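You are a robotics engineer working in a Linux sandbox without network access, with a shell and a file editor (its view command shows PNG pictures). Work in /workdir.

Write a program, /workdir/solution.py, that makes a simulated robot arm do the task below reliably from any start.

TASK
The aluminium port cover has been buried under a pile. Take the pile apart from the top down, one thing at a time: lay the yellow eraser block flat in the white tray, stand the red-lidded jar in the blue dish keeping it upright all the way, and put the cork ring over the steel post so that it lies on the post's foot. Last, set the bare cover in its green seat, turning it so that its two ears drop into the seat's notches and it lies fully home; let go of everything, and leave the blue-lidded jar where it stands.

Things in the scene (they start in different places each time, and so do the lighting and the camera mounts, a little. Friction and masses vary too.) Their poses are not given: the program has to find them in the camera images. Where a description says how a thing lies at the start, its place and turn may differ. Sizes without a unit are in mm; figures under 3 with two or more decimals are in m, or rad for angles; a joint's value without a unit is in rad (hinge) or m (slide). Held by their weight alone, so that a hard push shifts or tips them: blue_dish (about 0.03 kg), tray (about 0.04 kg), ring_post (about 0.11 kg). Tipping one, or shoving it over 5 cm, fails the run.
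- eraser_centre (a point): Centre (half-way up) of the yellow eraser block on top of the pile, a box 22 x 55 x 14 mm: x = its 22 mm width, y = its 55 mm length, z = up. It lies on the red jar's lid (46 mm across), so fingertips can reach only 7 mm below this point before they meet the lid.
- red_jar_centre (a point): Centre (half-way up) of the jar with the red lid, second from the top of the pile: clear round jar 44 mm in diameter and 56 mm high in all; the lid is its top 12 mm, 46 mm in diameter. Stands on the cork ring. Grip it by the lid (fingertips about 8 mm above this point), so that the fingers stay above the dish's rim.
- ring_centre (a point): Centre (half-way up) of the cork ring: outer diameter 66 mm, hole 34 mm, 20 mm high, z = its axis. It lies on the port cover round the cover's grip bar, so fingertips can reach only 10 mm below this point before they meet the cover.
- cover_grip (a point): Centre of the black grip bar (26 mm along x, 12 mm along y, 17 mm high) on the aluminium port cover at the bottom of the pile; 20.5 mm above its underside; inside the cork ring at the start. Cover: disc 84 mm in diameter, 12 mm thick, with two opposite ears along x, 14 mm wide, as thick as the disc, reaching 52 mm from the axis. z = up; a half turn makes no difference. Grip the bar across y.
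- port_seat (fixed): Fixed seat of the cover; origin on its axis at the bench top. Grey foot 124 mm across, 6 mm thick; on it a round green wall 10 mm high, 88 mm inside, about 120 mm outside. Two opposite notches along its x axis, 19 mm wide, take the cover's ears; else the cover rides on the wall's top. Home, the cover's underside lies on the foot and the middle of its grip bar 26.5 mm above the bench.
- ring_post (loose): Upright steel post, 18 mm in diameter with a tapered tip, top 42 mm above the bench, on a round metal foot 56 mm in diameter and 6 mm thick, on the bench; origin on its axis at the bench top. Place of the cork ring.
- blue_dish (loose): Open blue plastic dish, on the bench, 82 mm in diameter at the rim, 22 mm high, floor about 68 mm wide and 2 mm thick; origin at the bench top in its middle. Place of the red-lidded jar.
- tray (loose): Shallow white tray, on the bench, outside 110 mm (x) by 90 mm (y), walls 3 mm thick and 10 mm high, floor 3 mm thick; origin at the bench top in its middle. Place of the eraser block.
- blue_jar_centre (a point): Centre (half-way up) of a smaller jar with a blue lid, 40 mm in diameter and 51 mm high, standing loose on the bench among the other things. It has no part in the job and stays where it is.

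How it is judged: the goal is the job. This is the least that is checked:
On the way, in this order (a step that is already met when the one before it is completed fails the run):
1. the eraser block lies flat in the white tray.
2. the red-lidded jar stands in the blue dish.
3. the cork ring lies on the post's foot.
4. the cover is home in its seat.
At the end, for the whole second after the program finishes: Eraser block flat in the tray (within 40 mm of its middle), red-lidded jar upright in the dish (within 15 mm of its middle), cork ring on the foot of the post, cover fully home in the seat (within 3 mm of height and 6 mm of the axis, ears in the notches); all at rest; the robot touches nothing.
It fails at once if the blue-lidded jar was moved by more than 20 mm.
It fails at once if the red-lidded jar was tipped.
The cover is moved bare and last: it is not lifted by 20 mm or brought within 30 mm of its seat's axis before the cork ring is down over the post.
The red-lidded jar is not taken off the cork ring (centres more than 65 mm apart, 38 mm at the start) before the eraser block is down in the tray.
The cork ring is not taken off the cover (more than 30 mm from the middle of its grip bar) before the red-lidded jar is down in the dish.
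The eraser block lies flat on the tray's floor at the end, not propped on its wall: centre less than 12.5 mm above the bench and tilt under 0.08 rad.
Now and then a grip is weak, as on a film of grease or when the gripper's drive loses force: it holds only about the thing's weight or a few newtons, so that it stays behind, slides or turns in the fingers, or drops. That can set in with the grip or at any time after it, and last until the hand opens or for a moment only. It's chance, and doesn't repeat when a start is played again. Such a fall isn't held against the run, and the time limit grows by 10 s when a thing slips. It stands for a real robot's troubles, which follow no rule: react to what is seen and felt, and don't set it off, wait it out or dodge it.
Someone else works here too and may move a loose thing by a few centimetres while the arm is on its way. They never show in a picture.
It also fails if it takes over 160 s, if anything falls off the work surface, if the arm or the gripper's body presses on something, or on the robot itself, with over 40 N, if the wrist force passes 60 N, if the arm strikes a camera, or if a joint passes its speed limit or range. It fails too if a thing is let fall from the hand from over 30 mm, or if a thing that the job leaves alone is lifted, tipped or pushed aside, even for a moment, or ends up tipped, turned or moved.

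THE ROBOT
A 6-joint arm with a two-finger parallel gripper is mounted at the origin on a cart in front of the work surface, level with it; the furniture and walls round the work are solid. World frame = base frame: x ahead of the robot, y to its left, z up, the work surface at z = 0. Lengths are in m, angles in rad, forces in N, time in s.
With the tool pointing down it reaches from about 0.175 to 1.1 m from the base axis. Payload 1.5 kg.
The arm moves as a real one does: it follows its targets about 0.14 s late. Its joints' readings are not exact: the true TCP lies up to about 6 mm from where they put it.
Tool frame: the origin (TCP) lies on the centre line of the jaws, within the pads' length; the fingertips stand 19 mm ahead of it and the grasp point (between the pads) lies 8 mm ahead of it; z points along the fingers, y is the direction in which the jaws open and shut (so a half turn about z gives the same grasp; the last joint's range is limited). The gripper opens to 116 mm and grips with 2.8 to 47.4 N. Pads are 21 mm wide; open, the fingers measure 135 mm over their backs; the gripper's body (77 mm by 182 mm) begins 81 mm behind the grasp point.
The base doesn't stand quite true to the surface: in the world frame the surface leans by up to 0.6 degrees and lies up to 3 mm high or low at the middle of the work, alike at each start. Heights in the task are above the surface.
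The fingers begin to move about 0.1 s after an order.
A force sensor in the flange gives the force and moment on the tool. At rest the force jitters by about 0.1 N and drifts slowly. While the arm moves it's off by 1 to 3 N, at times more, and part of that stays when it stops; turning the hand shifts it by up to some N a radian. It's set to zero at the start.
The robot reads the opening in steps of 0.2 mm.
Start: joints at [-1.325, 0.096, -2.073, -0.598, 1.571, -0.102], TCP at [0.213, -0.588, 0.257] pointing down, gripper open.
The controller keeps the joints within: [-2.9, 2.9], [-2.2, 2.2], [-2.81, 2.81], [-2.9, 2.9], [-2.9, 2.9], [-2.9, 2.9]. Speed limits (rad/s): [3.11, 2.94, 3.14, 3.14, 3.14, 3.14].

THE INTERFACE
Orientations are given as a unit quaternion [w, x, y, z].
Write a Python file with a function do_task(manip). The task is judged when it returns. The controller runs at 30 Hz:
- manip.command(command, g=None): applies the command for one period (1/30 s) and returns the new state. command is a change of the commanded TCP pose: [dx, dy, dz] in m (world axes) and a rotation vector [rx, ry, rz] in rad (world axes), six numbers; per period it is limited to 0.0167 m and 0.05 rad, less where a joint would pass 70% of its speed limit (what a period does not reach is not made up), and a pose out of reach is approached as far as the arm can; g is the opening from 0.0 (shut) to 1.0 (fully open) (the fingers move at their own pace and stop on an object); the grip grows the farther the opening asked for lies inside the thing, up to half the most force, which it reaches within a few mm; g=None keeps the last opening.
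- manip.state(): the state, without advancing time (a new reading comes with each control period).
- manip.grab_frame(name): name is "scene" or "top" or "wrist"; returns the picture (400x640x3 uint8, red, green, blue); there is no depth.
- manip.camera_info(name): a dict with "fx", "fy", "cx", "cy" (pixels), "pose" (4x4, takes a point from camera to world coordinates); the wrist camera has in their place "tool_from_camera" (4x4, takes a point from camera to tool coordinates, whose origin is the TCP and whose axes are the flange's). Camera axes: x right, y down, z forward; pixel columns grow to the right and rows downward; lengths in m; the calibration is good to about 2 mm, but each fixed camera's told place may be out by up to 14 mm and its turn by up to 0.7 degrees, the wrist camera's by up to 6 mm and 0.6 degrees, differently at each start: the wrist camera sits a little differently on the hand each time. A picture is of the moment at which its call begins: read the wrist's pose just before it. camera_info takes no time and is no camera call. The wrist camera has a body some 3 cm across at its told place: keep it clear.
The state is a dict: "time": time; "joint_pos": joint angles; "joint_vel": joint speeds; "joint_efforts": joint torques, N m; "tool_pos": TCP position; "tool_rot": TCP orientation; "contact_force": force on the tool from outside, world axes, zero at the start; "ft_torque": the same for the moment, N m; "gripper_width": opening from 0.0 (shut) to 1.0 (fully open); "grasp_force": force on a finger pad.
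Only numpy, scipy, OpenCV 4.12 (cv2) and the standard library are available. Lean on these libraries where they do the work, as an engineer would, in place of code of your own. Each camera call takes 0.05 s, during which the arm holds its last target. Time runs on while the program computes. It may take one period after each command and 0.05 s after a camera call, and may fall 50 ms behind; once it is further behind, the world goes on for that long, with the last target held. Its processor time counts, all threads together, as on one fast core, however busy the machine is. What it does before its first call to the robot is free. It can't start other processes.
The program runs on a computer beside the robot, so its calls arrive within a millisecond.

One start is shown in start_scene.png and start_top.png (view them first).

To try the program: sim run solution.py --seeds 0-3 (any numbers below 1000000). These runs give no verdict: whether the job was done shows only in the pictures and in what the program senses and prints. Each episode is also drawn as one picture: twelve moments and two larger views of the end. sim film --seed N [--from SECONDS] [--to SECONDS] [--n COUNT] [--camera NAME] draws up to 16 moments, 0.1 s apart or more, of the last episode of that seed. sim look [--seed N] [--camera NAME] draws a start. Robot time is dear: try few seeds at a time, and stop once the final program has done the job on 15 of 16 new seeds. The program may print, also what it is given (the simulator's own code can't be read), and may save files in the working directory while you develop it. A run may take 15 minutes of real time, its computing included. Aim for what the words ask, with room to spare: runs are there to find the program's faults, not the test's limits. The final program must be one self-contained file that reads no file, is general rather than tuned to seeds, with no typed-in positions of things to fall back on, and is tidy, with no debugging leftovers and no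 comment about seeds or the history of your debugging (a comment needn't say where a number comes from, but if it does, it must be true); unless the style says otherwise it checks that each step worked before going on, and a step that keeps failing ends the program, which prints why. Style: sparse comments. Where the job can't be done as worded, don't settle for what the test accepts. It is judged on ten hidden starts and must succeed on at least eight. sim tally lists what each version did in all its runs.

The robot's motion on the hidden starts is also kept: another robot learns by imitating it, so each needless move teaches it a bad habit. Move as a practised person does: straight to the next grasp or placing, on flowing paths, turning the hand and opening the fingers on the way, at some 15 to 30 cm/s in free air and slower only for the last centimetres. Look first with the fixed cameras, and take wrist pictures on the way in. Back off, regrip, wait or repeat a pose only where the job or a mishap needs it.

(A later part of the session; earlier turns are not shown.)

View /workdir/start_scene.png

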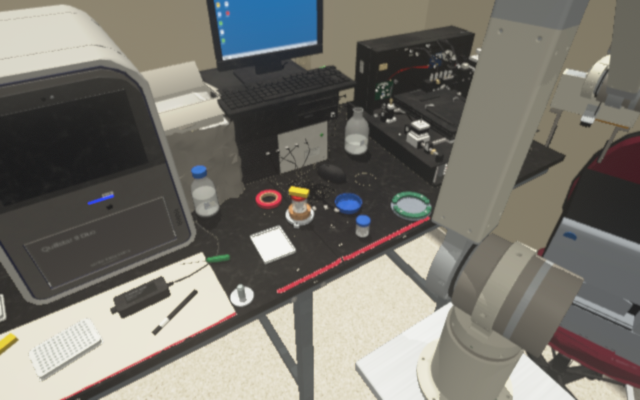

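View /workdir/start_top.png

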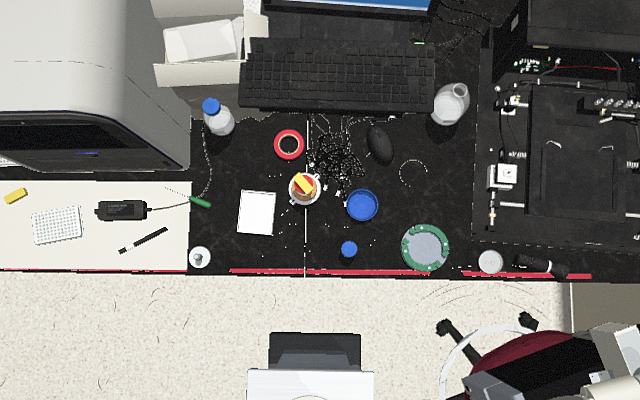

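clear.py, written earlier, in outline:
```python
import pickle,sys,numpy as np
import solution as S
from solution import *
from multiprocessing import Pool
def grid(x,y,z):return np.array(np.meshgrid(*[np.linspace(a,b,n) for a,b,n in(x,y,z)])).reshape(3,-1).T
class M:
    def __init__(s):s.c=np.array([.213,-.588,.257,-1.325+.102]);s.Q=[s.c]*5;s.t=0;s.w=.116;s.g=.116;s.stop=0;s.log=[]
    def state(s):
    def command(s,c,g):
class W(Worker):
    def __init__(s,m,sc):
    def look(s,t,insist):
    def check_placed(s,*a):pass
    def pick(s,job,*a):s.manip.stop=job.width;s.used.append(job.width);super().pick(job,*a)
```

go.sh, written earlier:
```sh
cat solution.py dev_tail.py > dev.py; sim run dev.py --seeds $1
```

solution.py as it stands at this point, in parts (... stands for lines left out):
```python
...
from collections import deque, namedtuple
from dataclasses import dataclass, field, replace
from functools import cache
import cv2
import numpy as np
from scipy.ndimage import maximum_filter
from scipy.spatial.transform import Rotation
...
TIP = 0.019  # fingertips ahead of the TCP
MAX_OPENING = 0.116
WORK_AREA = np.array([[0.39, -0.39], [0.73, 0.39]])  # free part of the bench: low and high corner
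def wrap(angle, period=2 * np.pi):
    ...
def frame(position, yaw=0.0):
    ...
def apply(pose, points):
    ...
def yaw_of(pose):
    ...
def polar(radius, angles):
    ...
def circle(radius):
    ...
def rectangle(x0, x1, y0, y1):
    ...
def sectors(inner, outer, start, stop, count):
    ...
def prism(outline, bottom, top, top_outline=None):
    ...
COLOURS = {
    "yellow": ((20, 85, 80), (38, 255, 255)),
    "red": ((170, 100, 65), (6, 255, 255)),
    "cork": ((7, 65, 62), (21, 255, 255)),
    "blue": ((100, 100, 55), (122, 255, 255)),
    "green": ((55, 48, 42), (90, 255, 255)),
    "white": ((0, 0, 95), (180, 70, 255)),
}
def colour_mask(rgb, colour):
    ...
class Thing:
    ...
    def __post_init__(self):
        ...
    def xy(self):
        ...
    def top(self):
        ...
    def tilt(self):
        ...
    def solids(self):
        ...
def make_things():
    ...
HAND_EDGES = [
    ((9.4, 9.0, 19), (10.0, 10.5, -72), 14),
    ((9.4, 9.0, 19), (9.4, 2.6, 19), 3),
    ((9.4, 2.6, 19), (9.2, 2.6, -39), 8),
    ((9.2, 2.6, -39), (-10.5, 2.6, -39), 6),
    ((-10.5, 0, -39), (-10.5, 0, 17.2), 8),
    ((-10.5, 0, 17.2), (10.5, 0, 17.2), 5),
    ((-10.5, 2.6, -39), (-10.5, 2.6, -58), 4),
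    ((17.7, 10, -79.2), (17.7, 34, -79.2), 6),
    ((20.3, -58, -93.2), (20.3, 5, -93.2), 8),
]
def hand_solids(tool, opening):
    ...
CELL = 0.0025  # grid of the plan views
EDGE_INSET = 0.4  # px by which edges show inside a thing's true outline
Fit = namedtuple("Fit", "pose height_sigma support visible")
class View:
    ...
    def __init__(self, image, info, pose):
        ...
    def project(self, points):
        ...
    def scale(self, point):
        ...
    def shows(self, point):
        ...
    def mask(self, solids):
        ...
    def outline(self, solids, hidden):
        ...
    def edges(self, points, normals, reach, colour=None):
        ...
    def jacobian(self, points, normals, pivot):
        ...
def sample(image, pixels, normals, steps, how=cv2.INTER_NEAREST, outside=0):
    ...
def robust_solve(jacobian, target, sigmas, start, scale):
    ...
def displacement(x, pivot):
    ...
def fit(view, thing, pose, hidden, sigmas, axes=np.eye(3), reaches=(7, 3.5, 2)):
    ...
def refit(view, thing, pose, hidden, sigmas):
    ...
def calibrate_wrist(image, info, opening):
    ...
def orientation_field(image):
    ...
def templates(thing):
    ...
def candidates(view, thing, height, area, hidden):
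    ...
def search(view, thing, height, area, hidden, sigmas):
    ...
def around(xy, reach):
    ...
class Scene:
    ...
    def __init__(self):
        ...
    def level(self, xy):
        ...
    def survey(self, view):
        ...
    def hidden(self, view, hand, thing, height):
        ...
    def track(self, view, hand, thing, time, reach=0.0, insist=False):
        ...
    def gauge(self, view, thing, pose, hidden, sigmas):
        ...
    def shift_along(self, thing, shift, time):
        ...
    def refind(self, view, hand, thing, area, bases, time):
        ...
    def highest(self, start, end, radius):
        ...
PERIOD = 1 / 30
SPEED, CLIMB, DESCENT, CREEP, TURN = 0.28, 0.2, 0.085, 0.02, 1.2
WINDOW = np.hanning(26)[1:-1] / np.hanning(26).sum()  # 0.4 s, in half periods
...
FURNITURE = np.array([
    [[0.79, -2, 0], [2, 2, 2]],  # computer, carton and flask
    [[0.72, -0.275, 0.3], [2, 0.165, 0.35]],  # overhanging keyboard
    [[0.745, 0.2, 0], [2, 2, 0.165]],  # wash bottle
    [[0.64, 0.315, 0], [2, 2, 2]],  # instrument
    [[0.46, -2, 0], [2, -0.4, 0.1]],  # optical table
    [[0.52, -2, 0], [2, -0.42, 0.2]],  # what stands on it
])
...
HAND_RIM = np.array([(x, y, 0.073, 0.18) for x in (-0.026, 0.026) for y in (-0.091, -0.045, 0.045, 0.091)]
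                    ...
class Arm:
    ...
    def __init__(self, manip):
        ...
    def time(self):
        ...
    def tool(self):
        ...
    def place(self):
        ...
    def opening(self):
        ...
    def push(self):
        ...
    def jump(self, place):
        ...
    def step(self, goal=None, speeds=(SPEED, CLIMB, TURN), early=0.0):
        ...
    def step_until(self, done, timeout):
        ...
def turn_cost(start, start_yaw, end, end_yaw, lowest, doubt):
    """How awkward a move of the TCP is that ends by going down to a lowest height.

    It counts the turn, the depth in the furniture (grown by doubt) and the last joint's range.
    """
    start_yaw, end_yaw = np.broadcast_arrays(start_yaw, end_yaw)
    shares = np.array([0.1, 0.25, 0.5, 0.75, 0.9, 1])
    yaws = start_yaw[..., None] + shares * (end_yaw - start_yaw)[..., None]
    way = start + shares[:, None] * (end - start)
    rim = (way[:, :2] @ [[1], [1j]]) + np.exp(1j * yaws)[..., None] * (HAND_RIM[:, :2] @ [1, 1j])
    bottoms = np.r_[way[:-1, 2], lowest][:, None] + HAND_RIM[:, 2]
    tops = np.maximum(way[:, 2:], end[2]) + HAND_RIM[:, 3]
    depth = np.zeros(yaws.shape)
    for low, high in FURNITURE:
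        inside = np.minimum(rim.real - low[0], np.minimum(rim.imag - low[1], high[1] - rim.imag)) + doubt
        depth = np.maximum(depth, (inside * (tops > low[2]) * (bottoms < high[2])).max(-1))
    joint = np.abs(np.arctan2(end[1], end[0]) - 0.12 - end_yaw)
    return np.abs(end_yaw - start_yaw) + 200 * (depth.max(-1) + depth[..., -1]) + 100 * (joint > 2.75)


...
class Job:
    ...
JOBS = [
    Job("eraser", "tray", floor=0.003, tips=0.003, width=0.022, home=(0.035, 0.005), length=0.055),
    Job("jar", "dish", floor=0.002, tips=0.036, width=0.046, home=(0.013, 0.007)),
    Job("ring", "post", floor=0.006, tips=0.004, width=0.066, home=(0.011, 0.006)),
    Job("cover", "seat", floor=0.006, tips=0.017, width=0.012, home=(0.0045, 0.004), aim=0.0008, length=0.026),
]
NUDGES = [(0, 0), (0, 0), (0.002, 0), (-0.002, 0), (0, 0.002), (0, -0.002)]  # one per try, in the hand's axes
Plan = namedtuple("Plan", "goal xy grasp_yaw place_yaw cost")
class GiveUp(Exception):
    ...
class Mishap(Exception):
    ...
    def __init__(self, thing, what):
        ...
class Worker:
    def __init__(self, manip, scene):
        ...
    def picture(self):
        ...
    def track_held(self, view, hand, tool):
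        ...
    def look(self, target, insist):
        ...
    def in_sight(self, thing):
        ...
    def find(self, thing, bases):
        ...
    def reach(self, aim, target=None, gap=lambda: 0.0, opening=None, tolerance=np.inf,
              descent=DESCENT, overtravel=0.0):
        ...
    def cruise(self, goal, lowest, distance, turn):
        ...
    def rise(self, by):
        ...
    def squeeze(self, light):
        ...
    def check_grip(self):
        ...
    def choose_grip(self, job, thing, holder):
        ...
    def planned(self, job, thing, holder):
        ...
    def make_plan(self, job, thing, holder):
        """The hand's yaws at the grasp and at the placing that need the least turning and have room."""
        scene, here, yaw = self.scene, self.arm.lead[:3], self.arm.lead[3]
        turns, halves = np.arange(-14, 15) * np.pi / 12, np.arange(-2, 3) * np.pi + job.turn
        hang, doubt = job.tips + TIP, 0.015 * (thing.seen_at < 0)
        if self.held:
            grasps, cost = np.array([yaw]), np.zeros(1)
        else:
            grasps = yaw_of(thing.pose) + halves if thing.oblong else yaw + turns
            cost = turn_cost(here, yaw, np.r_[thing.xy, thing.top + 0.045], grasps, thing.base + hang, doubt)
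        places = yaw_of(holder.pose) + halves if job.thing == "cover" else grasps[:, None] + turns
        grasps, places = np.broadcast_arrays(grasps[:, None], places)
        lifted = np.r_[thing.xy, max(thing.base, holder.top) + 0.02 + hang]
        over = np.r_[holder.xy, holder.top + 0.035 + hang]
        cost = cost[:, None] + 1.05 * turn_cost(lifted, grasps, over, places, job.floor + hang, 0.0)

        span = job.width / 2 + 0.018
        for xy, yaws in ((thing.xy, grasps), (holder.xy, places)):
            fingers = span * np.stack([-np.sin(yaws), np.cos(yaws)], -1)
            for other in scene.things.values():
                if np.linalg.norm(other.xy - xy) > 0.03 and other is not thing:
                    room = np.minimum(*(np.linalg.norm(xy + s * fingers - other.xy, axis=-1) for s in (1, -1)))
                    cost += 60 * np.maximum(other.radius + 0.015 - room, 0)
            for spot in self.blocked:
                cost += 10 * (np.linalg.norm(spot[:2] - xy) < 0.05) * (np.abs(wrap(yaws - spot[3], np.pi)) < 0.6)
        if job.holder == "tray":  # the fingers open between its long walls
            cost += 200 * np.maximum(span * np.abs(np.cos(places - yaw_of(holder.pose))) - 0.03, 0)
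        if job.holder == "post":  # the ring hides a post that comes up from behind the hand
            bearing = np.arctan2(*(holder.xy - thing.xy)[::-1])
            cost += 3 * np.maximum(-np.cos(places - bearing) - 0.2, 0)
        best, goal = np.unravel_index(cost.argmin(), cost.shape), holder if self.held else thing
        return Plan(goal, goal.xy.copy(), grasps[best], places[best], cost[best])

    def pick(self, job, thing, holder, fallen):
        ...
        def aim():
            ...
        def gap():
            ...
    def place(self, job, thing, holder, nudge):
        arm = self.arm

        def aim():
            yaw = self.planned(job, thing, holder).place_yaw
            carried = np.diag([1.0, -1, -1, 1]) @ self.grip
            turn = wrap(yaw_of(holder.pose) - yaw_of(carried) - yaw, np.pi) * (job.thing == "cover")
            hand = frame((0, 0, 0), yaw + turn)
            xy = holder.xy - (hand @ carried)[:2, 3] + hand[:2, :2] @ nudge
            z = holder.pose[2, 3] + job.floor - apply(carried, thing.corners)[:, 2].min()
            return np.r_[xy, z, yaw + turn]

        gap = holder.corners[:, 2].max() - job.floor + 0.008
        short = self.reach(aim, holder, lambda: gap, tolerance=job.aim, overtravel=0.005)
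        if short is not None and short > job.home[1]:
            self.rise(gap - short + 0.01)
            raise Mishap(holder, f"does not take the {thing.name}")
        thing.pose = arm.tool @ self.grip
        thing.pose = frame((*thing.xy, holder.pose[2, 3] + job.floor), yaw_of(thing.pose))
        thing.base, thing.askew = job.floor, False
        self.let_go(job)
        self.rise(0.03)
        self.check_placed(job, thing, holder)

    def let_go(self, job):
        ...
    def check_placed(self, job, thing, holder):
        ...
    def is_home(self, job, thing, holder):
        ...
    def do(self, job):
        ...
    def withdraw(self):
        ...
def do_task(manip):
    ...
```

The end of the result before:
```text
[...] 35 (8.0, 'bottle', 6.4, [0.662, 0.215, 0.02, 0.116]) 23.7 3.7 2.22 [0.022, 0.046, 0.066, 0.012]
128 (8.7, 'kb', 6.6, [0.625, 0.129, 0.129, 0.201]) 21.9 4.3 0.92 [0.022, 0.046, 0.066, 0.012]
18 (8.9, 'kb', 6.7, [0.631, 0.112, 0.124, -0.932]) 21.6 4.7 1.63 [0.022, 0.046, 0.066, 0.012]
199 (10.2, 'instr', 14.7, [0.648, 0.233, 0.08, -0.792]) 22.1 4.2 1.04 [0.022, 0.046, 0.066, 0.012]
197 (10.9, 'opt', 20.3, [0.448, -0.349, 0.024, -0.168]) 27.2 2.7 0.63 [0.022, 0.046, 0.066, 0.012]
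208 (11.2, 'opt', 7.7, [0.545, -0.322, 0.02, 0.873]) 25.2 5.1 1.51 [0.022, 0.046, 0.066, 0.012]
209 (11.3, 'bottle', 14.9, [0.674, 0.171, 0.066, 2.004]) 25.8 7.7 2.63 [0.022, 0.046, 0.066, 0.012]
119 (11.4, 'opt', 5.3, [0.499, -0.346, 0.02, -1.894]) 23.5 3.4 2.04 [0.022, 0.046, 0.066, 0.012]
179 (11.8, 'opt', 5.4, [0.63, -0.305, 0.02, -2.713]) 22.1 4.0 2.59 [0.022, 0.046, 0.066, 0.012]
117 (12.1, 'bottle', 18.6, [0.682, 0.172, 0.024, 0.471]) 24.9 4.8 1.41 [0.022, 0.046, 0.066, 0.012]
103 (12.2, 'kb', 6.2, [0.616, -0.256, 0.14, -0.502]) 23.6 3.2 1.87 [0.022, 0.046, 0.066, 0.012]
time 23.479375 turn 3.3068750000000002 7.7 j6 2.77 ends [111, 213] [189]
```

```bash
cd /workdir && python3 - <<'E'
exec(open('ed.py').read())
rep("shares = np.array([0.1, 0.25, 0.5, 0.75, 0.9, 1])","shares = np.linspace(0.1, 1, 13)")
rep("        over = np.r_[holder.xy, holder.top + 0.035 + hang]\n","        over = np.r_[holder.xy, max(holder.top + 0.035 + hang, thing.base + 0.045)]  # coming and going\n")
rep('''    for low, high in FURNITURE:
        inside = np.minimum(rim.real - low[0], np.minimum(rim.imag - low[1], high[1] - rim.imag)) + doubt
        depth = np.maximum(depth, (inside * (tops > low[2]) * (bottoms < high[2])).max(-1))
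''','''    for low, high in FURNITURE:
        if np.linalg.norm((way - np.clip(way, low, high))[:, :2], axis=1).min() < 0.11 + doubt:
            inside = np.minimum(rim.real - low[0], np.minimum(rim.imag - low[1], high[1] - rim.imag)) + doubt
            depth = np.maximum(depth, (inside * ((tops > low[2]) & (bottoms < high[2]))).max(-1))
''')
save()
E
python3 clear.py | (head -12; tail -1); python3 - <<'E'
import time,clear
from clear import *
T=[]
f=Worker.make_plan
def g(*a):
    t=time.process_time();r=f(*a);T.append(time.process_time()-t);return r
Worker.make_plan=g
for i in(189,190,26,111):run(i)
print(np.round(T,3))
E
```

```text
189 (-2.3, 'kb', 3.3, [0.637, 0.151, 0.151, -0.064]) 24.3 3.0 0.7 [0.022, 0.046, 0.066, 0.026]
6 (5.1, 'kb', 3.4, [0.629, 0.125, 0.126, -1.217]) 23.7 1.6 1.31 [0.022, 0.046, 0.066, 0.012]
193 (5.7, 'instr', 16.9, [0.664, 0.265, 0.08, -2.483]) 25.1 4.7 2.77 [0.022, 0.046, 0.066, 0.012]
196 (6.9, 'opt', 7.6, [0.464, -0.336, 0.02, -0.359]) 23.7 4.4 1.91 [0.022, 0.046, 0.066, 0.012]
111 (7.0, 'opt', 15.6, [0.457, -0.35, 0.024, -2.749]) 23.8 6.5 2.75 [0.055, 0.046, 0.066, 0.012]
19 (7.1, 'opt', 16.6, [0.434, -0.358, 0.024, -2.196]) 22.9 2.8 2.5 [0.022, 0.046, 0.066, 0.012]
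37 (7.1, 'opt', 16.7, [0.538, -0.322, 0.024, -0.276]) 23.3 3.2 2.18 [0.022, 0.046, 0.066, 0.012]
100 (7.1, 'opt', 17.6, [0.461, -0.345, 0.024, -0.185]) 24.2 4.2 1.47 [0.022, 0.046, 0.066, 0.012]
173 (7.1, 'opt', 16.4, [0.424, -0.347, 0.024, -2.057]) 22.9 3.2 2.29 [0.022, 0.046, 0.066, 0.012]
26 (8.0, 'bottle', 6.1, [0.664, 0.216, 0.02, 0.062]) 21.8 3.9 2.17 [0.022, 0.046, 0.066, 0.012]
35 (8.0, 'bottle', 6.4, [0.662, 0.215, 0.02, 0.116]) 23.7 3.7 2.22 [0.022, 0.046, 0.066, 0.012]
183 (10.0, 'bottle', 6.8, [0.675, 0.186, 0.02, -0.174]) 25.6 3.7 0.89 [0.022, 0.046, 0.066, 0.012]
[0.014 0.014 0.003 0.001 0.007 0.001 0.006 0.001 0.001 0.001 0.001 0.001
 0.001 0.001 0.001 0.001 0.007 0.001 0.003 0.001 0.001 0.001 0.001 0.001
 0.002 0.001 0.001 0.001 0.003 0.001 0.002 0.001 0.001 0.001 0.001 0.001
 0.002 0.001 0.001 0.001 0.004 0.001 0.007 0.001 0.001 0.001 0.001 0.001]
```

```bash
cd /workdir && sh go.sh 111,189,209,213 2>&1 | tail -60
```

```text
seed 111: ran (27.56 s, 0.53 s of it while the program computed)
  peaks (forces smoothed over 0.04 s; joint_speed as a share of its limit): {'wrist_N': 16.44, 'joint_speed': 0.41}
  printed:
      eraser: eraser@3.8:None tray@6.2:0.4 | rel [-1.4 -0.4  0.4] tilt 0.000 dyaw -0.561 grip [ 1.3  0.1 24.5]
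      jar: jar@8.7:None dish@11.2:-1.4 | rel [ 0.9 -0.5 -0.8] tilt 0.000 dyaw 0.001 grip [-0.8  0.1 57.5]
      ring: ring@13.6:None post@16.8:-1.0 | rel [-0.2  0.1 -1.3] tilt 0.000 dyaw 0.000 grip [ 0.5  0.  23.8]
      cover: cover@21.5:None seat@25.2:0.4 | rel [ 1.   0.5 -0.6] tilt 0.000 dyaw -0.008 grip [-0.1 -0.1 36.5]
    done
    log 38
seed 189: ran (28.58 s, 0.73 s of it while the program computed)
  peaks (forces smoothed over 0.04 s; joint_speed as a share of its limit): {'wrist_N': 18.08, 'joint_speed': 0.31}
  printed:
      eraser: eraser@4.9:None tray@7.2:0.4 | rel [-1.9 -1.  -1.6] tilt 0.000 dyaw 0.195 grip [-1.  -0.2 24.6]
      jar: jar@9.7:None dish@12.8:None | rel [ 1.5 -0.9 -0.7] tilt 0.000 dyaw -0.001 grip [-1.   0.2 57.6]
      ring: ring@15.7:None post@19.0:None | rel [-0.2 -0.1 -4.2] tilt 0.000 dyaw -0.001 grip [ 0.8  0.  24. ]
      cover: cover@21.9:None seat@26.3:-0.0 | rel [ 1.4 -1.4 -0.1] tilt 0.000 dyaw -0.003 grip [-1.3 -0.  36.7]
    done
    log 40
seed 209: ran (29.83 s, 0.58 s of it while the program computed)
  peaks (forces smoothed over 0.04 s; joint_speed as a share of its limit): {'wrist_N': 15.38, 'joint_speed': 0.48}
  printed:
      eraser: eraser@4.9:None tray@7.3:1.3 | rel [ 2.1 -0.5 -1.2] tilt 0.000 dyaw -0.156 grip [ 0.  -0.1 22.9]
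      jar: jar@9.8:None dish@13.6:-2.1 | rel [ 0.8 -1.  -0.7] tilt 0.000 dyaw -0.523 grip [ 0.8  0.1 57.7]
      ring: ring@17.1:None post@20.5:-1.8 | rel [-0.   0.  -1.6] tilt 0.000 dyaw 0.262 grip [-0.5  0.1 24.6]
      cover: cover@23.4:None seat@27.5:0.5 | rel [ 1.2 -1.1 -0. ] tilt 0.000 dyaw 0.002 grip [ 0.2  0.  36.3]
    done
    log 37
seed 213: ran (26.17 s, 0.53 s of it while the program computed)
  peaks (forces smoothed over 0.04 s; joint_speed as a share of its limit): {'wrist_N': 15.1, 'joint_speed': 0.58}
  printed:
      eraser: eraser@4.1:None tray@7.1:1.9 | rel [-1.   0.3 -0.8] tilt 0.000 dyaw -0.607 grip [ 0.2 -0.1 25.1]
      jar: jar@10.2:None dish@12.5:-1.8 | rel [ 1.1 -0.1 -1.1] tilt 0.000 dyaw -0.000 grip [-0.1  0.2 56.9]
      ring: ring@14.7:None post@17.6:-0.4 | rel [ 0.9 -0.5 -0.4] tilt 0.000 dyaw -0.000 grip [-0.  -0.1 24.2]
      cover: cover@20.2:None seat@23.9:0.3 | rel [ 0.7 -0.1 -0.1] tilt 0.000 dyaw -0.001 grip [-0.7 -0.3 37.3]
    done
    log 39
seed 111 drawn, picture: /workdir/pics/film_45_111.png
seed 189 drawn, picture: /workdir/pics/film_45_189.png
seed 209 drawn, picture: /workdir/pics/film_45_209.png
seed 213 drawn, picture: /workdir/pics/film_45_213.png
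4 run
```

View /workdir/pics/film_45_189.png

```bash
cd /workdir && python3 show.py 40 s 17.8 19.6; python3 show.py 40 t 15.7 20; python3 show.py 37 p
```

View /workdir/p.png

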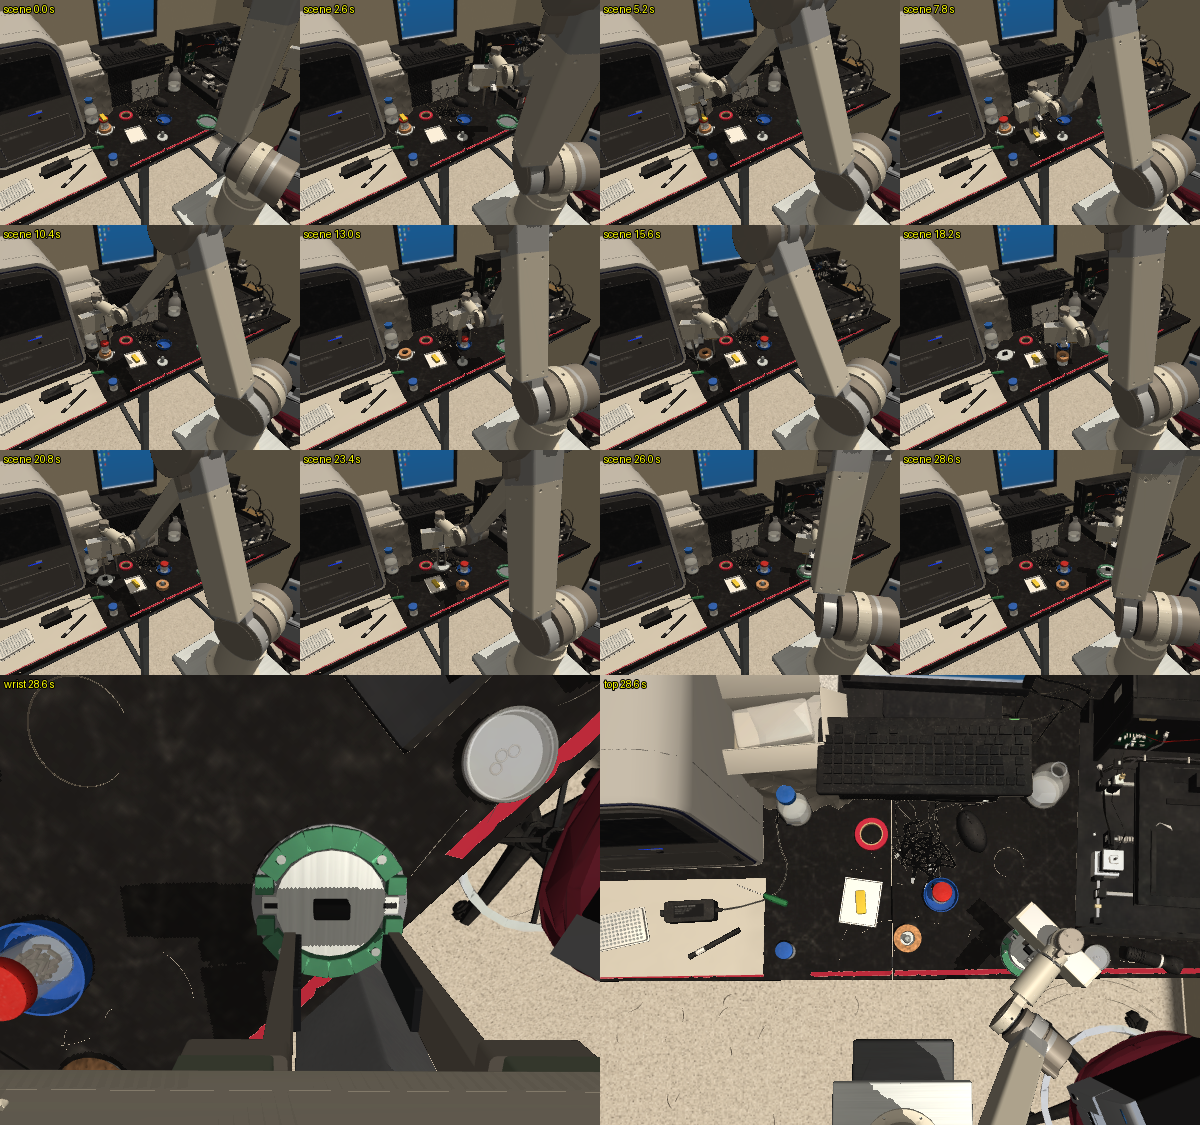

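```text
17.81 [483.7 -15.3  97.7] [478.1 -15.8  78.3] [478.1 -16.1  62. ] [-0.2 -1.3 -0.1] 65.7 23.7
17.89 [482.  -15.9  89.1] [478.1 -15.8  74. ] [479.7 -15.5  57.7] [ 0.1 -0.6 -0.6] 65.7 23.7
17.93 [481.3 -15.9  85.6] [478.1 -15.7  71.2] [479.7 -15.5  55.4] [ 0.9 -1.   0.5] 65.7 23.7
17.96 [480.7 -15.9  82.2] [478.3 -15.7  68.4] [479.7 -15.5  53.4] [ 0.4 -1.1 -0. ] 65.7 23.7
17.99 [480.3 -15.8  79. ] [478.5 -15.6  65.6] [479.7 -15.5  51.5] [ 0.6 -1.2 -0.4] 65.7 23.7
18.02 [480.1 -15.8  75.9] [478.7 -15.5  62.9] [479.7 -15.5  49.9] [ 0.6 -0.6 -0.1] 65.7 23.7
18.06 [479.8 -15.7  72.8] [479.  -15.5  60.3] [479.7 -15.5  48.5] [ 0.  -0.5 -0.5] 65.7 23.7
18.09 [479.7 -15.7  69.8] [479.2 -15.4  57.8] [479.7 -15.5  47.3] [-0.5 -1.2 -0.2] 65.8 19.0
18.12 [479.6 -15.7  66.9] [479.4 -15.3  55.6] [479.7 -15.5  46.2] [-0.1 -1.1 -0.4] 65.8 18.6
18.16 [479.5 -15.7  64. ] [479.6 -15.3  53.5] [479.7 -15.5  45.2] [ 0.4 -0.8 -0.7] 65.8 18.4
18.19 [479.3 -15.6  61.2] [479.7 -15.2  51.7] [479.7 -15.5  44.3] [ 0.4 -1.  -0.8] 65.8 18.4
18.23 [479.1 -15.6  58.5] [479.7 -15.2  50. ] [479.7 -15.5  43.6] [-0.1 -0.8 -0.8] 65.8 18.3
18.26 [478.9 -15.6  56.1] [479.7 -15.2  48.6] [479.7 -15.5  42.9] [ 0.  -1.3 -0.6] 65.8 18.3
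18.29 [478.8 -15.5  53.9] [479.7 -15.2  47.4] [479.7 -15.5  42.2] [ 0.1 -1.1 -0.6] 65.8 18.3
18.32 [478.6 -15.5  52. ] [479.7 -15.2  46.2] [479.7 -15.5  41.6] [ 0.4 -0.5 -0.3] 65.8 18.3
18.36 [478.5 -15.5  50.3] [479.7 -15.2  45.2] [479.7 -15.5  40.9] [ 0.3 -0.4 -0.4] 65.8 18.3
18.39 [478.4 -15.5  48.8] [479.7 -15.2  44.4] [479.7 -15.5  40.2] [ 0.7 -0.5 -0.3] 65.8 18.3
18.43 [478.4 -15.5  47.5] [479.7 -15.2  43.5] [479.7 -15.5  39.6] [ 0.6 -0.9 -0.5] 65.8 18.3
18.46 [478.4 -15.5  46.4] [479.7 -15.2  42.8] [479.7 -15.5  38.9] [ 0.4 -0.8 -0.7] 65.8 18.3
18.49 [478.4 -15.5  45.5] [479.7 -15.2  42.1] [479.7 -15.5  38.2] [ 0.8 -0.5 -0.8] 65.8 18.3
18.52 [478.3 -15.5  44.6] [479.7 -15.2  41.4] [479.7 -15.5  37.6] [ 0.3 -0.6 -0.5] 65.8 18.3
18.56 [478.3 -15.5  43.9] [479.7 -15.2  40.7] [479.7 -15.5  36.9] [ 0.3 -0.7 -0.5] 65.8 18.3
18.59 [478.3 -15.5  43.1] [479.7 -15.2  40.1] [479.7 -15.5  36.2] [ 0.4 -1.  -0.2] 65.8 18.3
18.62 [478.3 -15.5  42.4] [479.7 -15.2  39.4] [479.7 -15.5  35.6] [ 0.7 -0.8 -0.4] 65.8 18.3
18.66 [478.3 -15.5  41.7] [479.7 -15.2  38.7] [479.7 -15.5  34.9] [ 0.3 -0.5 -0.1] 65.8 18.3
18.69 [478.2 -15.5  41. ] [479.8 -15.2  38.1] [479.7 -15.5  34.2] [ 1.  -0.8 -0.4] 65.8 18.3
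18.73 [478.1 -15.4  40.3] [479.8 -15.2  37.4] [479.7 -15.5  33.6] [ 1.1 -0.7 -0.1] 65.8 18.3
18.76 [478.  -15.4  39.6] [479.9 -15.2  36.7] [479.7 -15.5  32.9] [ 0.9 -0.7 -0.4] 65.8 18.3
18.79 [477.9 -15.4  38.9] [479.9 -15.2  36.1] [479.7 -15.5  32.8] [ 0.9 -1.3 -0.4] 65.8 18.3
18.82 [477.8 -15.4  38.1] [480.  -15.2  35.4] [479.7 -15.5  32.8] [ 0.6 -1.3 -0.2] 65.8 18.3
18.86 [477.7 -15.4  37.4] [480.  -15.2  34.8] [479.7 -15.5  32.8] [ 0.7 -0.9 -0.5] 65.8 18.3
18.89 [477.6 -15.4  36.6] [480.  -15.2  34.2] [479.7 -15.5  32.8] [ 0.2 -0.6 -0.4] 65.8 18.3
18.93 [477.7 -15.4  36. ] [480.1 -15.3  33.8] [479.7 -15.5  32.8] [ 0.3 -0.9 -0.6] 65.8 18.3
18.96 [478.  -15.4  35.4] [480.1 -15.3  33.4] [479.7 -15.5  32.8] [ 0.3 -0.8 -0.7] 65.8 18.3
18.99 [478.4 -15.5  34.9] [480.2 -15.3  33.1] [479.7 -15.5  32.8] [ 0.4 -0.7 -0.4] 65.8 18.3
19.02 [478.8 -15.6  34.6] [480.2 -15.3  32.9] [479.7 -15.5  32.8] [ 0.6 -0.9 -0.6] 65.8 18.3
19.06 [479.1 -15.6  34.2] [480.2 -15.3  32.8] [479.7 -15.5  32.8] [ 0.5 -0.8 -0.7] 65.8 18.3
19.09 [479.5 -15.7  34. ] [480.3 -15.3  32.8] [479.7 -15.5  32.8] [-0.8 -0.6  3.6] 65.8 18.3
19.12 [479.8 -15.7  33.9] [480.3 -15.3  32.8] [479.7 -15.5  32.8] [ 0.2 -0.9 -0.2] 67.4 0.0
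19.16 [480.  -15.8  33.7] [480.3 -15.2  32.8] [479.7 -15.5  32.8] [ 0.3 -0.6  0. ] 70.3 0.0
19.19 [480.1 -15.8  33.6] [480.3 -15.2  32.8] [479.7 -15.5  32.8] [ 0.4 -0.5 -0. ] 74.0 0.0
19.23 [480.2 -15.8  33.6] [480.2 -15.2  32.8] [479.7 -15.5  39.5] [ 0.3 -0.8 -0. ] 78.0 0.0
19.26 [480.2 -15.8  33.6] [480.2 -15.2  33. ] [479.7 -15.5  46.1] [ 0.3 -0.8  0.1] 81.0 0.0
19.29 [480.2 -15.8  33.6] [480.2 -15.2  33.5] [479.7 -15.5  52.8] [ 0.3 -0.7  0.1] 82.6 0.0
19.32 [480.2 -15.8  33.6] [480.2 -15.2  34.7] [479.7 -15.5  59.5] [ 0.4 -0.8  0.1] 83.3 0.0
19.36 [480.2 -15.8  33.6] [480.2 -15.2  36.8] [479.7 -15.5  62.8] [ 0.6 -0.7 -0. ] 83.6 0.0
19.44 [480.5 -15.9  34.1] [480.2 -15.2  46.1] [479.7 -15.5  79.5] [ 0.6 -0.9  0.1] 83.9 0.0
19.48 [480.4 -15.8  34.9] [480.2 -15.2  51.2] [479.7 -15.5  86.1] [-0.1 -0.9 -0.2] 83.9 0.0
19.51 [479.9 -15.7  36.5] [480.2 -15.2  56.8] [483.8 -10.7  88.8] [-0.1 -0.8 -1.1] 83.9 0.0
19.54 [479.6 -15.7  39.5] [480.3 -15.   62.7] [489.8  -3.6  88.8] [-0.2 -1.1 -1.1] 83.9 0.0
19.57 [480.  -15.8  44. ] [480.7 -14.6  68.5] [495.8   3.5  88.8] [-0.   0.  -0.6] 83.9 0.0
16.69 [659.9 192.6 102. ] post False [483.6 -11.6   7.4] 0.0 lev 6.6 (array([ 0.9,  0. , 23.9]), array([-0.,  0.])) ['eraser', 'cover', 'tray']
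17.24 [559.3  74.  109.7] post True [479.7 -15.3   6.9] 0.0 lev 6.6 (array([ 0.9,  0. , 23.9]), array([-0.,  0.])) ['eraser', 'jar', 'cover', 'tray', 'dish', 'post']
17.46 [521.   27.6 109.7] post True [478.8 -16.5   6.9] 0.0 lev 8.3 (array([ 0.9,  0. , 24. ]), array([-0.,  0.])) ['eraser', 'jar', 'cover', 'tray', 'dish', 'post']
17.81 [483.7 -15.3  97.7] post True [480.4 -15.9   7.8] 0.0 lev 5.6 (array([ 0.8,  0. , 24. ]), array([-0.,  0.])) ['eraser', 'jar', 'tray', 'dish', 'post']
19.36 [480.2 -15.8  33.6] None None   lev 5.6  []
```

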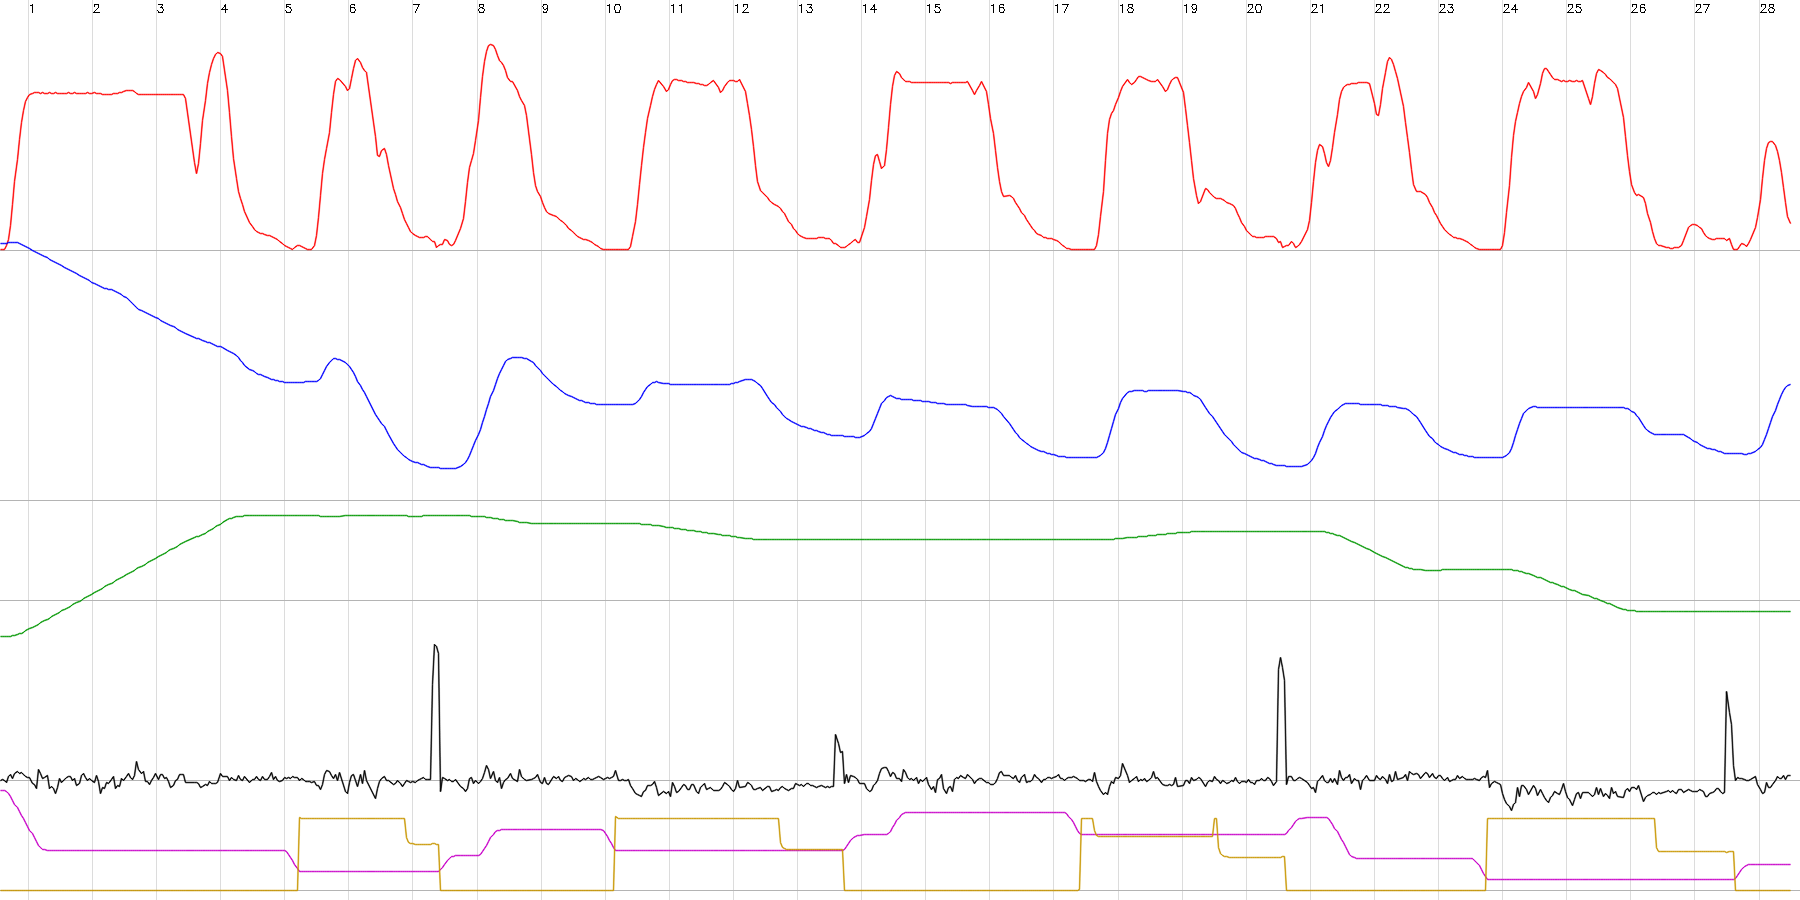

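```bash
cd /workdir && sed -i 's/overtravel=0.005)/overtravel=0.007)/' solution.py && cat > inject.py <<'E'

_cmd=_M.command;_I={}
def _inj(s,c,g=None):
    w=_W[0] if _W else None
    if w and w.held and w.held.name in ('eraser','ring','cover'):
        n=w.held.name;t=s.m.state()['time']
        if n not in _I and w.plan and w.plan.goal is not w.held:
            p=w.arm.place[:2];_I.setdefault(n+'0',p.copy())
            if np.linalg.norm(p-_I[n+'0'])>.07:_I[n]=t;print('  inject',n,round(t,2),(w.held.pose[:3,3]*1000).round())
        if n in _I and t<_I[n]+.1:g=(w.grip_width+.004)/.116
    return _cmd(s,c,g)
_M.command=_inj
E
cat solution.py dev_tail.py inject.py > dev.py; sim run dev.py --seeds 40,41
```

```text
seed 40: ran (19.47 s, 0.72 s of it while the program computed)
  peaks (forces smoothed over 0.04 s; joint_speed as a share of its limit): {'wrist_N': 5.03, 'joint_speed': 0.41}
  printed:
      inject eraser 5.42 [520. 156. 111.]
    5.8 s: the eraser slipped from the fingers
      found 6.2 eraser [451.2 198.    6.1] base 3.0 askew False tilt 0.00
    stopped: the arm does not get to its goal
    log 41 eraser@4.3:None tray@5.8:EXC eraser@18.2:EXC
seed 41: ran (34.43 s, 0.79 s of it while the program computed)
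  peaks (forces smoothed over 0.04 s; joint_speed as a share of its limit): {'wrist_N': 19.13, 'joint_speed': 0.38}; upsets: ['tray was moved 15 mm at 4.8 s']
  printed:
      inject eraser 4.76 [535. -16. 116.]
    5.1 s: the eraser slipped from the fingers
      found 6.4 eraser [468.6  -2.5   9.7] base 3.0 askew False tilt 0.00
      eraser: eraser@3.7:None tray@5.1:EXC -@6.2:None eraser@8.5:None tray@11.3:1.5 | rel [ 0.7 -0.3  0.1] tilt 0.000 dyaw 1.073 grip [-2.3 -0.2 23.7]
      jar: jar@14.3:None dish@16.8:-1.1 | rel [ 2.3  0.1 -0.4] tilt 0.000 dyaw -0.000 grip [-0.4  0.1 57.2]
      inject ring 20.36 [521. -21.  88.]
    20.7 s: the ring slipped from the fingers
      found 21.1 ring [486.3  43.7   4.5] base 0.0 askew False tilt 0.00
    stopped: the arm does not get to its goal
    log 42 ring@19.2:None post@20.7:EXC ring@33.1:EXC
seed 40 drawn, picture: /workdir/pics/film_47_40.png
seed 41 drawn, picture: /workdir/pics/film_47_41.png
2 run
```

```bash
cd /workdir && python3 show.py 41 t 5 10; python3 show.py 41 s 5.3 9 | awk 'NR%4==0'; python3 show.py 42 t 20 25;python3 show.py 42 s 20.3 25 | awk 'NR%5==0'; python3 show.py 41 i 5 9; cp m.png m0.png; python3 show.py 42 i 20 24
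```

View /workdir/m0.png

View /workdir/m.png

```text
5.11 [555.4  98.5 129.5] tray True [467.7 292.3   3. ] 154.3 lev 5.6 (array([-2.1, -0.1, 24.2]), array([ 0.2, -0.1])) ['jar', 'cover', 'tray']
5.65 [495.3 218.1 117.6] tray True [468.5 292.1  -2.3] 153.7 lev 2.3 (array([-2.1, -0.1, 24.2]), array([ 0.2, -0.1])) ['jar', 'ring', 'cover', 'tray']
6.06 [472.8 269.4  81.5] None None   lev 1.0  ['eraser']
5.42 [522.4 155.5 135.1] [504.  194.  124.9] [486.1 244.4 100.6] [ 0.  -0.1  0.1] 21.4 23.7
5.55 [505.2 191.6 128. ] [491.2 229.  108.7] [473.7 279.6  77.9] [-0.6 -0.8 -0.1] 22.9 0.0
5.79 [480.4 249.8  96.7] [476.  272.2  81.8] [470.4 291.2  57.5] [-0.2  1.4 -1.4] 12.8 0.0
5.92 [473.3 264.3  85. ] [475.6 272.3  81.8] [476.  272.2  81.8] [-0.8  0.4 -0.4] 13.2 0.0
6.06 [472.8 269.4  81.5] [475.6 272.3  81.8] [476.  272.2  81.8] [ 0.1  0.  -0.2] 28.0 0.0
6.31 [475.9 270.9  83.4] [475.1 270.6  85.7] [472.2 261.   94. ] [-0.3 -0.4 -0.3] 39.8 0.0
6.44 [476.4 271.1  85.8] [473.1 264.5  92.5] [469.5 252.8  94. ] [ 0.6 -0.3 -0.5] 40.0 0.0
6.58 [477.4 269.3  94.1] [470.3 256.4  94. ] [466.8 244.6  94. ] [-0.   0.7  0.3] 40.0 0.0
6.71 [475.1 261.9  97. ] [467.6 248.2  94. ] [464.  236.4  94. ] [-0.3 -0.6  0.8] 40.0 0.0
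6.84 [471.3 253.2  96.2] [464.9 240.   94. ] [461.3 228.2  94. ] [-0.  -1.   0.4] 40.0 0.0
6.97 [467.7 244.5  95.4] [462.1 231.8  94. ] [458.5 220.   94. ] [-0.9 -0.6 -0.1] 40.0 0.0
7.11 [464.9 236.2  95.2] [459.4 223.6  94. ] [455.8 211.8  94. ] [0.1 0.  0.6] 40.0 0.0
7.24 [462.3 227.9  95.3] [456.6 215.4  94. ] [453.1 203.6  94. ] [-0.7 -0.3 -0.1] 40.0 0.0
7.38 [459.6 219.7  95.3] [453.9 207.3  94. ] [451.2 198.   91.3] [0.1 0.  0.5] 40.0 0.0
7.51 [457.  211.5  95.3] [451.7 200.5  92.5] [451.2 198.   83.2] [ 0.1 -0.9 -0.3] 40.0 0.0
7.64 [455.2 205.1  94.1] [450.9 198.2  86.7] [451.2 198.   78.1] [ 0.  -0.4 -0.8] 40.0 0.0
7.78 [455.6 202.7  91.9] [450.8 198.1  80.4] [451.2 198.   74.1] [-0.  -0.2  0.8] 40.0 0.0
7.91 [453.8 200.9  84.3] [450.8 198.1  75.8] [451.2 198.   70.1] [-0.2 -0.6  0.6] 40.0 0.0
8.04 [451.8 199.1  77.4] [450.8 198.1  71.9] [451.2 198.   69. ] [-0.3 -0.5  0.1] 40.0 0.0
8.18 [451.3 198.2  73.1] [450.8 198.1  69.4] [451.2 198.   69. ] [-0.2 -0.8 -0.1] 40.0 0.0
8.31 [451.1 197.8  70.5] [450.8 198.1  69. ] [451.2 198.   69. ] [ 0.3 -0.5  0.2] 40.0 0.0
8.44 [451.1 197.7  70. ] [450.8 198.1  69. ] [451.2 198.   69. ] [ 0.  -0.5  0.1] 40.0 0.0
8.57 [451.1 197.7  70. ] [450.9 198.1  69. ] [451.2 198.   69. ] [-0.1 -0.4  0.2] 40.0 0.0
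8.71 [451.1 197.7  70. ] [450.9 198.2  69. ] [451.2 198.   69. ] [ 0.  -0.5  0. ] 40.0 0.0
8.84 [451.1 197.7  70. ] [450.9 198.2  69. ] [451.2 198.   69. ] [-0.1 -0.5  0.1] 40.0 0.0
8.97 [451.1 197.7  70. ] [450.9 198.2  69. ] [451.2 198.   69. ] [-0.  -0.6  0.2] 40.0 0.0
20.18 [539.6 -66.6 100.2] post False [442.7 151.9   5.2] -0.0 lev 4.5 (array([-0.4,  0. , 24. ]), array([-0., -0.])) ['cover']
20.96 [464.8 103.4 108.9] None None   lev 4.8  ['ring']
20.46 [508.8   5.7 111.3] [486.9  46.3 107.3] [466.4  95.2 107.4] [ 0.5 -1.5  0.3] 65.5 23.7
20.62 [489.2  49.5 110.2] [468.6  89.1 107.2] [448.2 138.1 105.1] [-0.4  0.8  0.2] 65.1 0.0
20.79 [471.9  90.5 109.8] [460.8 106.6 106.8] [461.3 106.3 106.8] [-0.3  2.  -0.4] 56.2 0.0
20.96 [464.8 103.4 108.9] [460.8 106.6 106.8] [461.3 106.3 106.8] [0.5 0.2 0.4] 72.5 0.0
21.24 [462.3 104.3 107.7] [465.4  95.  105.9] [483.8  49.9 102.4] [0.8 0.5 0.1] 83.9 0.0
21.41 [465.8  89.4 106.6] [479.4  60.  101.7] [486.3  43.7  84.8] [-0.1  1.   0.6] 83.9 0.0
21.57 [476.8  58.8 100.3] [485.6  44.4  88.2] [486.3  43.7  71.8] [0.2 0.3 0.8] 83.9 0.0
21.74 [483.7  45.6  86.2] [485.8  44.   74. ] [486.3  43.7  64.5] [0.9 0.1 0.6] 83.9 0.0
21.91 [484.   44.6  72. ] [485.8  44.   65.7] [486.3  43.7  59.5] [ 0.4  0.1 -1. ] 83.9 0.0
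22.07 [485.1  44.3  65.1] [485.8  44.   60.2] [486.3  43.7  54.8] [0.7 0.4 0.3] 83.9 0.0
22.24 [485.9  43.9  60.4] [485.9  44.   55.9] [486.3  43.7  54.8] [ 0.8 -0.1  0.3] 83.9 0.0
22.41 [485.9  43.6  56.5] [485.9  44.   54.8] [486.3  43.7  54.8] [0.5 0.  0.3] 83.9 0.0
22.57 [486.   43.5  55.7] [486.   44.   54.8] [486.3  43.7  54.8] [ 0.5 -0.1  0.2] 83.9 0.0
22.74 [486.2  43.5  55.8] [486.   44.   54.8] [486.3  43.7  54.8] [ 0.4 -0.   0. ] 83.9 0.0
22.91 [486.2  43.5  55.8] [486.   44.   54.8] [486.3  43.7  54.8] [ 0.4 -0.   0.1] 83.9 0.0
23.07 [486.3  43.5  55.8] [486.   44.   54.8] [486.3  43.7  54.8] [ 0.6 -0.   0.2] 83.9 0.0
23.24 [486.2  43.5  55.5] [486.   44.   54.8] [486.3  43.7  54.8] [0.3 0.2 0.2] 83.9 0.0
23.41 [486.1  43.5  55.4] [486.1  44.1  54.8] [486.3  43.7  54.8] [0.6 0.2 0.3] 83.9 0.0
23.57 [486.1  43.5  55.3] [486.1  44.1  54.8] [486.3  43.7  54.8] [0.3 0.  0.3] 83.9 0.0
23.74 [486.   43.5  55.3] [486.2  44.1  54.8] [486.3  43.7  54.8] [ 0.7 -0.1  0.2] 83.9 0.0
23.91 [486.1  43.5  55.3] [486.2  44.1  54.8] [486.3  43.7  54.8] [0.4 0.  0.1] 83.9 0.0
24.07 [486.1  43.5  55.3] [486.2  44.1  54.8] [486.3  43.7  54.8] [ 0.5  0.1 -0. ] 83.9 0.0
24.24 [486.3  43.5  55.5] [486.3  44.1  54.8] [486.3  43.7  54.8] [0.3 0.5 0.2] 83.9 0.0
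24.41 [486.9  43.5  55.8] [486.2  44.1  54.8] [486.3  43.7  54.8] [0.6 0.  0. ] 83.9 0.0
24.57 [486.9  43.5  55.8] [486.1  44.2  54.8] [486.3  43.7  54.8] [0.4 0.3 0.2] 83.9 0.0
24.74 [486.9  43.5  55.8] [486.1  44.2  54.8] [486.3  43.7  54.8] [ 0.4  0.3 -0.1] 83.9 0.0
24.91 [486.9  43.5  55.8] [486.   44.2  54.8] [486.3  43.7  54.8] [0.3 0.6 0.1] 83.9 0.0
```

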